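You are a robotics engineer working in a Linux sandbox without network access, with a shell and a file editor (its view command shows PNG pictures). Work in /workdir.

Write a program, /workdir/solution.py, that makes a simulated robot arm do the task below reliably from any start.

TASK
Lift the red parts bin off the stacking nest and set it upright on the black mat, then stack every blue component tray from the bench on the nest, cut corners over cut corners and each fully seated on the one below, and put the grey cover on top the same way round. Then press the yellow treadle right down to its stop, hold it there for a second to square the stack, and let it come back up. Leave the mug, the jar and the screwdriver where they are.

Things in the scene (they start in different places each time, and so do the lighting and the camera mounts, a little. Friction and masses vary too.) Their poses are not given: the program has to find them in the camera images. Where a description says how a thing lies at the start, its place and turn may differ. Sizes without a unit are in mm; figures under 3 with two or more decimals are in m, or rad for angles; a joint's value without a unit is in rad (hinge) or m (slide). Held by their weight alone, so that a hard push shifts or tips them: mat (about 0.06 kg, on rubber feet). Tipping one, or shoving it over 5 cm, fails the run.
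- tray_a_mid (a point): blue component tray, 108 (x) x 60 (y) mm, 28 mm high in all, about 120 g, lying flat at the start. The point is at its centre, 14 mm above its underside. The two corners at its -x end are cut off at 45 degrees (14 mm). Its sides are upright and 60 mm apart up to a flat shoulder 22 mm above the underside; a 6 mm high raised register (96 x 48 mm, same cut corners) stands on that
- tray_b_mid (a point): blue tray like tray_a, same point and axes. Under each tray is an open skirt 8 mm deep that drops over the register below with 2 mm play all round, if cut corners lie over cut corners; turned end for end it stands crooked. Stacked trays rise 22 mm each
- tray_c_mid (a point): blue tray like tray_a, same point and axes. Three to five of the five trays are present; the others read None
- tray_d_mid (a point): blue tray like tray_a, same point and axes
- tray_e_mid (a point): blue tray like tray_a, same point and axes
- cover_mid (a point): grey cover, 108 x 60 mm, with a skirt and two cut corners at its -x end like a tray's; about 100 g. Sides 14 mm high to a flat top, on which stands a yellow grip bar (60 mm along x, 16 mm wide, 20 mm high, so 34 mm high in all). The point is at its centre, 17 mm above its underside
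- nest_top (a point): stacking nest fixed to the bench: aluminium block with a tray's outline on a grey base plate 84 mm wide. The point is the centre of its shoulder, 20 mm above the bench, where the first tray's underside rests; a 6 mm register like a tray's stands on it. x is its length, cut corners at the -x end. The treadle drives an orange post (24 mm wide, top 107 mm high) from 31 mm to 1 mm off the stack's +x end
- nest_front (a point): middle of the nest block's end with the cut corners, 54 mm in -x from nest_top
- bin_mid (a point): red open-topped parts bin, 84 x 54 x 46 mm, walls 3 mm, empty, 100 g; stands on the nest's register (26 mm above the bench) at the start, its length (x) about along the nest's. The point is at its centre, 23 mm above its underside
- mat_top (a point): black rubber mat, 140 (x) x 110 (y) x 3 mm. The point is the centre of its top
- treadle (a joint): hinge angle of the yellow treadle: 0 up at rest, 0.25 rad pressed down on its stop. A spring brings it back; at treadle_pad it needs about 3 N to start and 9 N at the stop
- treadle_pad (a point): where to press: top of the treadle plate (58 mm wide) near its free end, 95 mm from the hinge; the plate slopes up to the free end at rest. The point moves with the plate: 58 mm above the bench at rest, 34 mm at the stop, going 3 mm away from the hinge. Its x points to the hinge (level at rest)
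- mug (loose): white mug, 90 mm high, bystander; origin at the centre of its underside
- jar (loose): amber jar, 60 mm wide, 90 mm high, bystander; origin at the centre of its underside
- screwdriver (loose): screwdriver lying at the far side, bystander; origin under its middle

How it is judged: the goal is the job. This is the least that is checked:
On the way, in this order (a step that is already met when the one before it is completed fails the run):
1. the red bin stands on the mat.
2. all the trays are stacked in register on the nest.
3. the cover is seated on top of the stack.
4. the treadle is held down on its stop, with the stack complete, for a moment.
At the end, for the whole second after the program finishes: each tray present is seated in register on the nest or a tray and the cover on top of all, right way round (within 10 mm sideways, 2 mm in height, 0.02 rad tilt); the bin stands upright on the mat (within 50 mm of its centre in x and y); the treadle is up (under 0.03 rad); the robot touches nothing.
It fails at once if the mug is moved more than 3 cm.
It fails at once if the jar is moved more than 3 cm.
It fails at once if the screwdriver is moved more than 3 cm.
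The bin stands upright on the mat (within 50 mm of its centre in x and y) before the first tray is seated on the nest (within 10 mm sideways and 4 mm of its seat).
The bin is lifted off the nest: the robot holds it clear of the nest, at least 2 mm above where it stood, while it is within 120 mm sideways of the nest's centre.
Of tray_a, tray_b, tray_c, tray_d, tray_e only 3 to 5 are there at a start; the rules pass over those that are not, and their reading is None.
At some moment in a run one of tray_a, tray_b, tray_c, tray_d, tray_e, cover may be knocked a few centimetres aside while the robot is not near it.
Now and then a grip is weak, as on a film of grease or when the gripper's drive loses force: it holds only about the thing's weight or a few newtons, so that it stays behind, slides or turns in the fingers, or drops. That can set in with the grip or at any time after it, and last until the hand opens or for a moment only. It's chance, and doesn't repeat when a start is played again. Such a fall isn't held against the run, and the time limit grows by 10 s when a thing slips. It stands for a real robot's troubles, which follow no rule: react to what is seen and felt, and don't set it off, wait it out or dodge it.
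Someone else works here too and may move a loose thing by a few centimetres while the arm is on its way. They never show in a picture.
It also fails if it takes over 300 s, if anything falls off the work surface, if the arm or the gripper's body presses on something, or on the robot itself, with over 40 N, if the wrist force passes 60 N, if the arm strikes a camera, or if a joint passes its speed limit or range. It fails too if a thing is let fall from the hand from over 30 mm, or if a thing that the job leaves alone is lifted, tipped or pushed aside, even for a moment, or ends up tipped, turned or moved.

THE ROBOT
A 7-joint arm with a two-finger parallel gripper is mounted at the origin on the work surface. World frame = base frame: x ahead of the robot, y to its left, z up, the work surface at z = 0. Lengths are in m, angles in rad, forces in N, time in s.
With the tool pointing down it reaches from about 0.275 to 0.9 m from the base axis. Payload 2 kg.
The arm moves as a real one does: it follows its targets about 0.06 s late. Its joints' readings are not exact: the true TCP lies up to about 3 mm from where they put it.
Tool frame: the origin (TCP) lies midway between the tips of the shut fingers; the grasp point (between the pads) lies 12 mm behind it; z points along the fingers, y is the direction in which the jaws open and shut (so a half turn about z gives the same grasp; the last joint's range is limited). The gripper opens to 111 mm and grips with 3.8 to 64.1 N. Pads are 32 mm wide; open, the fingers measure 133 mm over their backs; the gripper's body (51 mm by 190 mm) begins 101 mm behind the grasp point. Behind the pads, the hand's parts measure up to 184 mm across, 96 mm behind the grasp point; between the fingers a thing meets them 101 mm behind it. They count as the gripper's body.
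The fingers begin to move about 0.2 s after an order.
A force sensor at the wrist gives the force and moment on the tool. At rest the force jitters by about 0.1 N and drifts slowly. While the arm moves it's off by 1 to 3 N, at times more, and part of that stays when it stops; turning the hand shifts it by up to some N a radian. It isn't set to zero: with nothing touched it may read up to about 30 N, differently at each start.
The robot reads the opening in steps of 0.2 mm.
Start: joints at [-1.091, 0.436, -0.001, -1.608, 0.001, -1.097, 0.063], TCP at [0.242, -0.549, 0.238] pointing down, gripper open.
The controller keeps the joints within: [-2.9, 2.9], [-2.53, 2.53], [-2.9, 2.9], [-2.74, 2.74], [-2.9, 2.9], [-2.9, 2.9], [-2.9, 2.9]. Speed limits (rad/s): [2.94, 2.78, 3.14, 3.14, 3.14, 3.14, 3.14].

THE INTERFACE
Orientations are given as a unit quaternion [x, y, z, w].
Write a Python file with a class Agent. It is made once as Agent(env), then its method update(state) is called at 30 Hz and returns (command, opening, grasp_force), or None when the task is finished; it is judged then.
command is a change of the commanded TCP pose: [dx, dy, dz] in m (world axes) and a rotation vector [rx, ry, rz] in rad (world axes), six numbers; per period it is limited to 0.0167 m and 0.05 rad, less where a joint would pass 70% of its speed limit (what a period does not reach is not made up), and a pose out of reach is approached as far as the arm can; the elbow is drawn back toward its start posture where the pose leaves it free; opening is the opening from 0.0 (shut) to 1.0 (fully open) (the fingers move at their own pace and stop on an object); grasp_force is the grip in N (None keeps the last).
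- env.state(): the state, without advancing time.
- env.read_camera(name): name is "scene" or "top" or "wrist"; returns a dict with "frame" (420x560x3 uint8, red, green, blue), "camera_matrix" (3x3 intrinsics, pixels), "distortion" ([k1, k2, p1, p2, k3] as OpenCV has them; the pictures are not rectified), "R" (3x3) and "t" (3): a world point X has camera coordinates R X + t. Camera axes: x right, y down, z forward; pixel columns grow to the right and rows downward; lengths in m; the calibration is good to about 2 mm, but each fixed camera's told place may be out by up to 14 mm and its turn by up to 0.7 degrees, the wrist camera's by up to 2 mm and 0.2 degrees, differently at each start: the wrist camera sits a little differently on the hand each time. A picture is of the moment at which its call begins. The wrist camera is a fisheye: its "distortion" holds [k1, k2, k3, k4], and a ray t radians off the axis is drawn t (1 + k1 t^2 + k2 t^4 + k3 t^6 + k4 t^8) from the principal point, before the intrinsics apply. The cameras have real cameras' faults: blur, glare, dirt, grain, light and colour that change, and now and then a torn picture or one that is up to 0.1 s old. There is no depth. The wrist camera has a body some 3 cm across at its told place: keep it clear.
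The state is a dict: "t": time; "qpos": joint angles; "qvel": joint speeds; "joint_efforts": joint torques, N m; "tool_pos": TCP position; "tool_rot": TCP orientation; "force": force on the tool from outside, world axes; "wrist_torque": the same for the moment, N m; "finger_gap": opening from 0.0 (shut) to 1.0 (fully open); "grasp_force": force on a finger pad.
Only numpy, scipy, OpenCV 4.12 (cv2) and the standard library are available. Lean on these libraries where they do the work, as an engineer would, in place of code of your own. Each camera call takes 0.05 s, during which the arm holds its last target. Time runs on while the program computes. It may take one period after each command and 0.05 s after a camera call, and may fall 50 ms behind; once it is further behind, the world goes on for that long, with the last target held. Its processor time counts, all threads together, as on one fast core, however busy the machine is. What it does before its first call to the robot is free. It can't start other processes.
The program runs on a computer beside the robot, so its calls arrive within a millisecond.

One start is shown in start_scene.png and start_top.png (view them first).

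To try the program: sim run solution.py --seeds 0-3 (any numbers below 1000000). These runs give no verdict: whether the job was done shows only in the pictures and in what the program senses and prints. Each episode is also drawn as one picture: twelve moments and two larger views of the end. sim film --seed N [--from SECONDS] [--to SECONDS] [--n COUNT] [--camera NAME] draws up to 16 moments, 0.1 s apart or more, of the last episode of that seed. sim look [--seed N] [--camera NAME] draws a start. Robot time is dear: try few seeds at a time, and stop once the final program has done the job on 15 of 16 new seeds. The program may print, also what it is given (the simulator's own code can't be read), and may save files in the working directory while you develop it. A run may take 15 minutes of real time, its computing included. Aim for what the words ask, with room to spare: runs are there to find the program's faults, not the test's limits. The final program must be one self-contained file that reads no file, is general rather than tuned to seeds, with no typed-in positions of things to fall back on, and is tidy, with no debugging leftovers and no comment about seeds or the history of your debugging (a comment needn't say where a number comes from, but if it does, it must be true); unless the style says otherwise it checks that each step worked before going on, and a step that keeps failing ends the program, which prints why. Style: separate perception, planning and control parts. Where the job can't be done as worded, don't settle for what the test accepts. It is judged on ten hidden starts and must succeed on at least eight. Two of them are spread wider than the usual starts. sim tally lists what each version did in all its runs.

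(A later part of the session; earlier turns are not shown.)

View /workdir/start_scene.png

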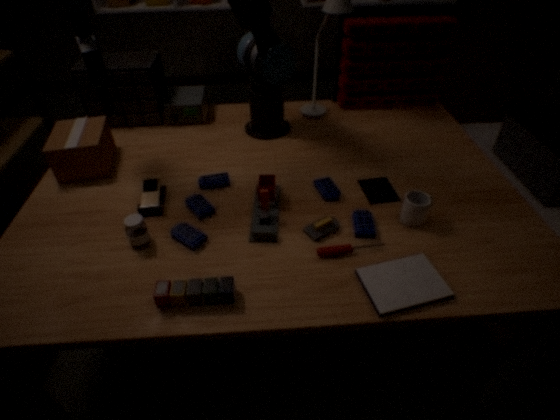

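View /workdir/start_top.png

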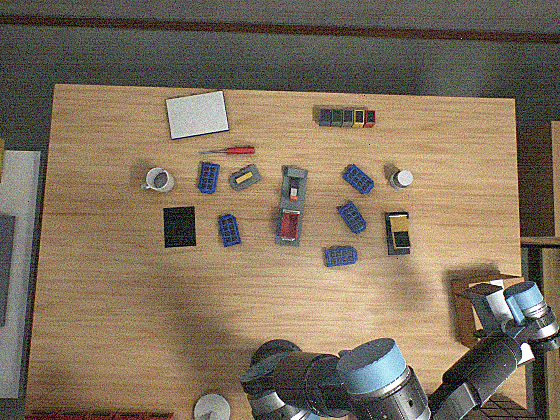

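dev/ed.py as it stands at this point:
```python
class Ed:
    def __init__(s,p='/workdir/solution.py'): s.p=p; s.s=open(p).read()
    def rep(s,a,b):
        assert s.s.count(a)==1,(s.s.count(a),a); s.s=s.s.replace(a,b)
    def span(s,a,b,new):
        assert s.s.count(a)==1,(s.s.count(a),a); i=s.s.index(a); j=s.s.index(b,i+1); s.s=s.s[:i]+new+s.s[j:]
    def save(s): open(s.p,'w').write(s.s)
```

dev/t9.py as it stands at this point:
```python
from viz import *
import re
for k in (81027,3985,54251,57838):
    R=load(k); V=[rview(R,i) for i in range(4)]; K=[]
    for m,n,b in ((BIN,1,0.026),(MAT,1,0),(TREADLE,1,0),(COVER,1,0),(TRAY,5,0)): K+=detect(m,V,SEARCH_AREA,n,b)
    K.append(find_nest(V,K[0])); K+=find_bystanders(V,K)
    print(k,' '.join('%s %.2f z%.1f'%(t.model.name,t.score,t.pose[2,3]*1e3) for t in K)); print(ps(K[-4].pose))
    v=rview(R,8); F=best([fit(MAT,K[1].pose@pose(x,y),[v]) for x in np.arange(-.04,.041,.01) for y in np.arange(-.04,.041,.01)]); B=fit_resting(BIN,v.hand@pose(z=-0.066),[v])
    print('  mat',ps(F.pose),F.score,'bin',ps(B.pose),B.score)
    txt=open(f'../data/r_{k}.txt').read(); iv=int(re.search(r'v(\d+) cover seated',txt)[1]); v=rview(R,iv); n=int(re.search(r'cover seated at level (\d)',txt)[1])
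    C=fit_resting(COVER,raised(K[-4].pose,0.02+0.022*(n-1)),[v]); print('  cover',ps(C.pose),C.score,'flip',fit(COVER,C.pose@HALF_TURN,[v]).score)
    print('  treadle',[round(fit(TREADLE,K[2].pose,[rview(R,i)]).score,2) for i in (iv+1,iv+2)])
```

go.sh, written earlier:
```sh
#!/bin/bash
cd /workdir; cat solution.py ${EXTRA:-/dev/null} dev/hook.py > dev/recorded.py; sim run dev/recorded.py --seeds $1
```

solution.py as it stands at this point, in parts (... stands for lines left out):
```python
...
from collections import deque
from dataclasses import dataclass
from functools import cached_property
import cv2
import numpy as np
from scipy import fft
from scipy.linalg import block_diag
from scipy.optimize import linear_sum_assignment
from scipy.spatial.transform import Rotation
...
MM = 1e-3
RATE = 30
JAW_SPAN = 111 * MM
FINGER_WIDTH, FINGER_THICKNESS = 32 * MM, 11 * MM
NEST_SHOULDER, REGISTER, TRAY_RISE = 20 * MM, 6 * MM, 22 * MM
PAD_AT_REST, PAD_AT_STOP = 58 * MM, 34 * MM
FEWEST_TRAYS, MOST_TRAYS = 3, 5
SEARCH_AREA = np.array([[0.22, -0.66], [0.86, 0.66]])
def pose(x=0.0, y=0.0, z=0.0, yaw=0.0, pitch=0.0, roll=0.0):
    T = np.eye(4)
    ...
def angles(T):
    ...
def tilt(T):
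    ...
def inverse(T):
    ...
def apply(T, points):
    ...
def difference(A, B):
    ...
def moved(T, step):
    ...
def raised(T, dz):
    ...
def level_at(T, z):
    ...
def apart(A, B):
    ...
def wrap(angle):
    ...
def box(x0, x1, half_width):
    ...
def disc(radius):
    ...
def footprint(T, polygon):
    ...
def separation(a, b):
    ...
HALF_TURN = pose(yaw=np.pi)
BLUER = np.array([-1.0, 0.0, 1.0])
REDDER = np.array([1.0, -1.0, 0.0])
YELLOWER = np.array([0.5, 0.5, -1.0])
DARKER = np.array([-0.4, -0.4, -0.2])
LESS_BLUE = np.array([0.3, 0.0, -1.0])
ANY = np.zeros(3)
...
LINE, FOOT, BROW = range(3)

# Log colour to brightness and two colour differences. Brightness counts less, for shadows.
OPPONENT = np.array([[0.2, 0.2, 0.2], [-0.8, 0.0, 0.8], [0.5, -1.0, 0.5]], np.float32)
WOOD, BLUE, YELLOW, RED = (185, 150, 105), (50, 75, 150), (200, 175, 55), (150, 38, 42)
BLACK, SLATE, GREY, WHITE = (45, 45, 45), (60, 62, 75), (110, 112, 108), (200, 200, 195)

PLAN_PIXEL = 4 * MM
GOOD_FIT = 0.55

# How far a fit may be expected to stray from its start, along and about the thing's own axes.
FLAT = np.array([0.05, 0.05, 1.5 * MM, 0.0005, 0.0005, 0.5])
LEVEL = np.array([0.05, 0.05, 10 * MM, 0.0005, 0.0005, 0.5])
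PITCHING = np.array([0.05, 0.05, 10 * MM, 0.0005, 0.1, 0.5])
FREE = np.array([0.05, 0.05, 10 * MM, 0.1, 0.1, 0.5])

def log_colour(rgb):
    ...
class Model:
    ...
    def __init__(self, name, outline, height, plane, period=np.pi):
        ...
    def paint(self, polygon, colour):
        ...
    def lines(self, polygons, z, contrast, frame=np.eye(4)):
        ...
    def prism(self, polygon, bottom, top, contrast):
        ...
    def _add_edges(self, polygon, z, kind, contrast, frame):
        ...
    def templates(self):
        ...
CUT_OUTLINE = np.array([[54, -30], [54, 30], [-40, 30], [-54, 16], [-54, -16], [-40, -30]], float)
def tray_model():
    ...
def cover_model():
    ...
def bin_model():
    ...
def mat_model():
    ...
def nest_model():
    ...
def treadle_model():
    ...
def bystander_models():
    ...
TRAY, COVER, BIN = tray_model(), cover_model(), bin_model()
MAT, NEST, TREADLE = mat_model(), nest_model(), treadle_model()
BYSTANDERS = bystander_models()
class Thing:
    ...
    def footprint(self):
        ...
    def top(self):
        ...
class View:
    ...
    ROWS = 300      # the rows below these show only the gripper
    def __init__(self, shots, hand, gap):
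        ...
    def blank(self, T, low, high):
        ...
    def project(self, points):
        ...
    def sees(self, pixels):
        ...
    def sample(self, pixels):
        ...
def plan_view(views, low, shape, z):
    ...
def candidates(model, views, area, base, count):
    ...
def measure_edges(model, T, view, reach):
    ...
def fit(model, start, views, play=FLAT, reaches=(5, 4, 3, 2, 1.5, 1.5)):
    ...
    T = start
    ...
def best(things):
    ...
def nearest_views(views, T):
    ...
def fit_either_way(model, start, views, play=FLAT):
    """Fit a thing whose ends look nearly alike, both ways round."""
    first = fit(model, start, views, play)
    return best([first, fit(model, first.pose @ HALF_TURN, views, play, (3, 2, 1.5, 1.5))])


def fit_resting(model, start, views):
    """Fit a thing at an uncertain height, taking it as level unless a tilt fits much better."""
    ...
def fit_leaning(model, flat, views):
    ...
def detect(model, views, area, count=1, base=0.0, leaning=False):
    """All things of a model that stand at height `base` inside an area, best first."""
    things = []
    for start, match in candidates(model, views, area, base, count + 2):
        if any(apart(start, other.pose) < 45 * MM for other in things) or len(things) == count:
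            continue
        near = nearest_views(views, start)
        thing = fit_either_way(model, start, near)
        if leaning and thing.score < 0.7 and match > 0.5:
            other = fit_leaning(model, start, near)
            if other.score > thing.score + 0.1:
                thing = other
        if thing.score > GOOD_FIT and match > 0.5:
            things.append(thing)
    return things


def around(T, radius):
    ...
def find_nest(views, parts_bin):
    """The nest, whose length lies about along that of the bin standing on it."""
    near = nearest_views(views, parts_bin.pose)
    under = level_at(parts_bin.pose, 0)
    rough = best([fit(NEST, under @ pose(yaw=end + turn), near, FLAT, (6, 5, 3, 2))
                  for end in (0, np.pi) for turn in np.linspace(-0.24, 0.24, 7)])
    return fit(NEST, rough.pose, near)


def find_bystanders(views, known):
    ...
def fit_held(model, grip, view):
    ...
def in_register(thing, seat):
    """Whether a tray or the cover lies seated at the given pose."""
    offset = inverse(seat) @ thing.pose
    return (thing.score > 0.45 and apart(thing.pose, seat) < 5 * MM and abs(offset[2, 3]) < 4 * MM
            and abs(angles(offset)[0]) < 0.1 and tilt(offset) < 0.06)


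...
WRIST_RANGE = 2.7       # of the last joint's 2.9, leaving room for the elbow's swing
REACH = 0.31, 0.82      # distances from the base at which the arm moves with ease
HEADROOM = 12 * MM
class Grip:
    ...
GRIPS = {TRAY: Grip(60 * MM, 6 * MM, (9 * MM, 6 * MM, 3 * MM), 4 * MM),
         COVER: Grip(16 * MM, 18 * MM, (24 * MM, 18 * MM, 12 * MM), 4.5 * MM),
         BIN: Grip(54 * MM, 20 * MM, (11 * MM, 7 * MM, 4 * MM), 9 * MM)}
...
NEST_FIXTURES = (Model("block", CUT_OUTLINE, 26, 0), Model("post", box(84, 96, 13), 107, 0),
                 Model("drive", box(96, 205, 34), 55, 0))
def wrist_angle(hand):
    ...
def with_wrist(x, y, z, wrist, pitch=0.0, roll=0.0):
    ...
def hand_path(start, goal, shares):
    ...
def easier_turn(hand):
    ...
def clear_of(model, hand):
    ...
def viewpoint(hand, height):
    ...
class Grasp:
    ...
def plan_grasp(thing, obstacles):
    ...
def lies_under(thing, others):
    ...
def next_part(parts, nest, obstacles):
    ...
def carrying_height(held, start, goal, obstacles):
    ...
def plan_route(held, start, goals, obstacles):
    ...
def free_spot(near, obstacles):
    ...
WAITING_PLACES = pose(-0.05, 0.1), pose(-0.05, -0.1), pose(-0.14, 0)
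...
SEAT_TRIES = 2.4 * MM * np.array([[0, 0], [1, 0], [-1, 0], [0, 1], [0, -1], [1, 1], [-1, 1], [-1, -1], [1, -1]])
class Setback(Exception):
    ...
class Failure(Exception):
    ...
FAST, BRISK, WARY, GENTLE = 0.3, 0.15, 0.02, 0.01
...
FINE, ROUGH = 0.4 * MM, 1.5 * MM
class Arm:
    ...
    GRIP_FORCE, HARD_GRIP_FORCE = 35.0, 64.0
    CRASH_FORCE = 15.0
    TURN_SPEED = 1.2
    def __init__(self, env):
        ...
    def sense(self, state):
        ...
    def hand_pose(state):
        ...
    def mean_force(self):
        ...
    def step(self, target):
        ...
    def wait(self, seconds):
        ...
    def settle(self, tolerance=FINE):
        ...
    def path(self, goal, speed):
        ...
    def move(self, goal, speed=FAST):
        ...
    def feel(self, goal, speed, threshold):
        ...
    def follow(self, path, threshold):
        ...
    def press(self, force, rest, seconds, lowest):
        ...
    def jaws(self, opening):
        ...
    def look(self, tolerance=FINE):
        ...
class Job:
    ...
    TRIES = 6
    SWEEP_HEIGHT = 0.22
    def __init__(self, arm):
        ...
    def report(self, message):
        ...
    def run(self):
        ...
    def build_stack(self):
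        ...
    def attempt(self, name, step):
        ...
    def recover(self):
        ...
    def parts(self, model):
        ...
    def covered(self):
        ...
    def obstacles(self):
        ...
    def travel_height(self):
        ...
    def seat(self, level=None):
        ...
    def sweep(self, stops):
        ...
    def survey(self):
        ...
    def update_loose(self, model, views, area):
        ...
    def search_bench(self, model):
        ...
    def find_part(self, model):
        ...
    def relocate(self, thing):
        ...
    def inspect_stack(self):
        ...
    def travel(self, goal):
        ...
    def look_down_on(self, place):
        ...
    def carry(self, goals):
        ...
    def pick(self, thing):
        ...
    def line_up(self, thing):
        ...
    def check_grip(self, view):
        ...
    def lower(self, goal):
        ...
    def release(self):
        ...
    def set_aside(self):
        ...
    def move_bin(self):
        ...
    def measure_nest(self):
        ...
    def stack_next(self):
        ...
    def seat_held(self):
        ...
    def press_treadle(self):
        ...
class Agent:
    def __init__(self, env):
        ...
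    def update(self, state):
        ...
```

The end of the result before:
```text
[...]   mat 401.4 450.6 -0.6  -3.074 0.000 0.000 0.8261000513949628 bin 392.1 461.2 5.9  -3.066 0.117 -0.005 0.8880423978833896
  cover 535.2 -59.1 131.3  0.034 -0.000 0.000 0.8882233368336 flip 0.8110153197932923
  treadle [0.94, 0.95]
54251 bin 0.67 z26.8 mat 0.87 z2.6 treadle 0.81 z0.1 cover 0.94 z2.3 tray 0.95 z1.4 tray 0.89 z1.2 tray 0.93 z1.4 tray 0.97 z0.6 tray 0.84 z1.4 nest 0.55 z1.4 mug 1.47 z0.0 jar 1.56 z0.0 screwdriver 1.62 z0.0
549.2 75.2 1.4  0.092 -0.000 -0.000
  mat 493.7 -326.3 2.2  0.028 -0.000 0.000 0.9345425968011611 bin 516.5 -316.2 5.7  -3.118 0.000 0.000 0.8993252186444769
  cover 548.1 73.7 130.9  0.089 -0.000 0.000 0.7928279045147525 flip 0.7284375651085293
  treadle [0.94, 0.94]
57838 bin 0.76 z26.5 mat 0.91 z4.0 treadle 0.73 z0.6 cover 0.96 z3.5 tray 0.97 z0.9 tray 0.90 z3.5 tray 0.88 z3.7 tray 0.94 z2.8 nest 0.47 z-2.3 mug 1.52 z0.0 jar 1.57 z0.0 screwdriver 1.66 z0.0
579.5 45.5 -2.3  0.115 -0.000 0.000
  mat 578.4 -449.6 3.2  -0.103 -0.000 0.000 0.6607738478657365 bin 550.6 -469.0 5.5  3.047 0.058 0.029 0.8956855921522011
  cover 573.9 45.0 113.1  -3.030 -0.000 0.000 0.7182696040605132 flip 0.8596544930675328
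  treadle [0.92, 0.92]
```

```bash
cd /workdir/dev; python3 - <<'E'
from ed import Ed
e=Ed()
e.rep('''    first = fit(model, start, views, play)
    return best([first, fit(model, first.pose @ HALF_TURN, views, play, (3, 2, 1.5, 1.5))])
''','''    first = fit(model, start, views, play)
    second = fit(model, first.pose @ HALF_TURN, views, play, (3, 2, 1.5, 1.5))
    if second.score < first.score:
        return first
    return best([second, fit(model, second.pose @ HALF_TURN, views, play, (2, 1.5, 1.5))])
''')
e.rep('''    rough = best([fit(NEST, under @ pose(yaw=end + turn), near, FLAT, (6, 5, 3, 2))
                  for end in (0, np.pi) for turn in np.linspace(-0.24, 0.24, 7)])
    return fit(NEST, rough.pose, near)
''','''    play = np.r_[0.2 * MM, FLAT[1:]]    # the bin hides the edges that would fix it lengthwise
    rough = best([fit(NEST, under @ pose(yaw=end + turn), near, play, (6, 5, 3, 2))
                  for end in (0, np.pi) for turn in np.linspace(-0.3, 0.3, 11)])
    return fit(NEST, rough.pose, near, play)
''')
e.rep('''        if thing.score > GOOD_FIT and match > 0.5:
''','''        # Trays and the cover share an outline, so half a fit is not enough to tell them.
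        if match > 0.5 and thing.score > (GOOD_FIT if model in (TRAY, COVER) else FAIR_FIT):
''')
e.rep("GOOD_FIT = 0.55\n","GOOD_FIT, FAIR_FIT = 0.55, 0.45\n")
e.rep("thing.score > 0.45 and apart","thing.score > FAIR_FIT and apart")
e.save()
E
python3 t9.py | grep -v treadle.\\[; cd ..; rm data/v_* data/r_*.txt; time dev/go.sh 6,14,22,39
```

```text
81027 bin 0.67 z23.6 mat 0.90 z-0.4 treadle 0.73 z2.1 cover 0.78 z2.6 tray 0.96 z-0.3 tray 0.90 z-1.9 tray 0.84 z-0.6 tray 0.82 z0.4 tray 0.94 z0.4 nest 0.55 z0.2 mug 1.31 z0.0 jar 1.56 z0.0 screwdriver 1.74 z0.0
569.0 -28.6 0.2  -0.018 -0.000 -0.000
  mat 538.6 414.8 -0.4  -0.029 -0.000 -0.000 0.9825959719059656 bin 540.1 414.4 -3.9  -0.024 -0.000 0.000 0.8187856690581583
  cover 572.3 -29.2 132.5  -0.004 -0.000 -0.000 0.8223014882944684 flip 0.747568616258832
3985 bin 0.66 z25.3 mat 0.96 z-1.0 treadle 0.76 z2.6 cover 0.89 z0.4 tray 0.97 z-0.1 tray 0.98 z0.4 tray 0.95 z0.4 tray 0.89 z-0.1 tray 0.94 z0.6 nest 0.64 z-0.3 mug 1.29 z0.0 jar 1.57 z0.0 screwdriver 1.75 z0.0
535.2 -57.8 -0.3  0.044 -0.000 0.000
  mat 401.4 450.6 -0.6  0.067 -0.000 -0.000 0.8256526034034922 bin 392.1 461.2 5.9  0.076 -0.117 0.005 0.8893123138750264
  cover 535.2 -59.1 131.3  0.034 -0.000 0.000 0.8883225851572023 flip 0.8111112776985212
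54251 bin 0.67 z26.8 mat 0.87 z2.6 treadle 0.81 z0.1 cover 0.94 z2.3 tray 0.95 z1.4 tray 0.89 z1.2 tray 0.93 z1.4 tray 0.97 z0.6 tray 0.84 z1.4 nest 0.53 z1.7 mug 1.47 z0.0 jar 1.56 z0.0 screwdriver 1.62 z0.0
546.6 75.0 1.7  0.091 -0.000 -0.000
  mat 493.7 -326.3 2.2  0.028 -0.000 0.000 0.9345425968011611 bin 516.6 -316.2 5.9  0.023 -0.000 -0.000 0.9363511441292484
  cover 548.1 73.7 130.9  0.089 -0.000 0.000 0.7928262373418062 flip 0.7281765011708708
57838 bin 0.76 z26.5 mat 0.91 z4.1 treadle 0.73 z0.6 cover 0.96 z3.5 tray 0.97 z0.9 tray 0.90 z3.5 tray 0.88 z3.7 tray 0.94 z2.8 nest 0.43 z-3.0 mug 1.52 z0.0 jar 1.57 z0.0 screwdriver 1.66 z0.0
566.0 44.3 -3.0  0.112 -0.000 -0.000
  mat 578.4 -449.6 3.3  3.039 0.000 -0.000 0.6554230127487707 bin 550.6 -469.0 5.5  3.047 0.058 0.029 0.8956855921522011
  cover 567.2 44.2 112.3  0.112 -0.000 -0.000 0.8528315752335379 flip 0.8030395104085473
seed 6: ran (149.03 s, 1.78 s of it while the program computed)
  peaks (forces smoothed over 0.04 s; joint_speed as a share of its limit): {'wrist_N': 20.58, 'joint_speed': 0.31}; upsets: ['tray_a knocked at 21.8 s']
  printed:
       7.0 s  found 3 trays
      13.1 s  could not move the bin to the mat: the bin has moved
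      30.5 s  the bin stands on the mat
      54.7 s  tray seated at level 1
      73.9 s  could not stack the next part: the tray gave way in the fingers
      89.8 s  tray seated at level 2
     107.2 s  tray seated at level 3
     132.6 s  cover seated at level 4
     145.3 s  treadle held on its stop with 18 N
     147.5 s  done
    record 54887
seed 14: ran (44.22 s, 2.28 s of it while the program computed)
  peaks (forces smoothed over 0.04 s; joint_speed as a share of its limit): {'wrist_N': 0.96, 'joint_speed': 0.25}
  printed:
       7.0 s  could not survey the bench: the treadle is not to be seen
      14.1 s  could not survey the bench: the treadle is not to be seen
      21.1 s  could not survey the bench: the treadle is not to be seen
      28.1 s  could not survey the bench: the treadle is not to be seen
      35.2 s  could not survey the bench: the treadle is not to be seen
      42.3 s  could not survey the bench: the treadle is not to be seen
      42.3 s  giving up: could not survey the bench in 6 tries
    record 66869
seed 22: ran (44.94 s, 3.01 s of it while the program computed)
  peaks (forces smoothed over 0.04 s; joint_speed as a share of its limit): {'wrist_N': 0.96, 'joint_speed': 0.25}
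  printed:
       7.0 s  could not survey the bench: the treadle is not to be seen
      14.3 s  could not survey the bench: the treadle is not to be seen
      21.5 s  could not survey the bench: the treadle is not to be seen
      28.6 s  could not survey the bench: the treadle is not to be seen
      35.8 s  could not survey the bench: the treadle is not to be seen
      42.9 s  could not survey the bench: the treadle is not to be seen
      42.9 s  giving up: could not survey the bench in 6 tries
    record 45093
seed 39: ran (225.52 s, 2.48 s of it while the program computed)
  peaks (forces smoothed over 0.04 s; joint_speed as a share of its limit): {'wrist_N': 29.63, 'joint_speed': 0.31}
  printed:
       7.0 s  found 4 trays
      20.3 s  could not move the bin to the mat: the bin has slipped in the fingers
      36.5 s  could not move the bin to the mat: the bin has slipped in the fingers
      51.5 s  could not move the bin to the mat: it slipped out of the fingers
      68.8 s  the bin stands on the mat
      90.5 s  tray seated at level 1
     121.8 s  could not stack the next part: the tray does not drop into its seat
     146.7 s  tray seated at level 2
     164.2 s  tray seated at level 3
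     182.8 s  tray seated at level 4
     208.7 s  cover seated at level 5
     221.7 s  treadle held on its stop with 18 N
     223.9 s  done
    record 125488
seed 6 drawn, picture: /workdir/pics/film_16_6.png
seed 14 drawn, picture: /workdir/pics/film_16_14.png
seed 22 drawn, picture: /workdir/pics/film_16_22.png
seed 39 drawn, picture: /workdir/pics/film_16_39.png
4 run

real	11m8.009s
user	0m0.075s
sys	0m0.011s
```

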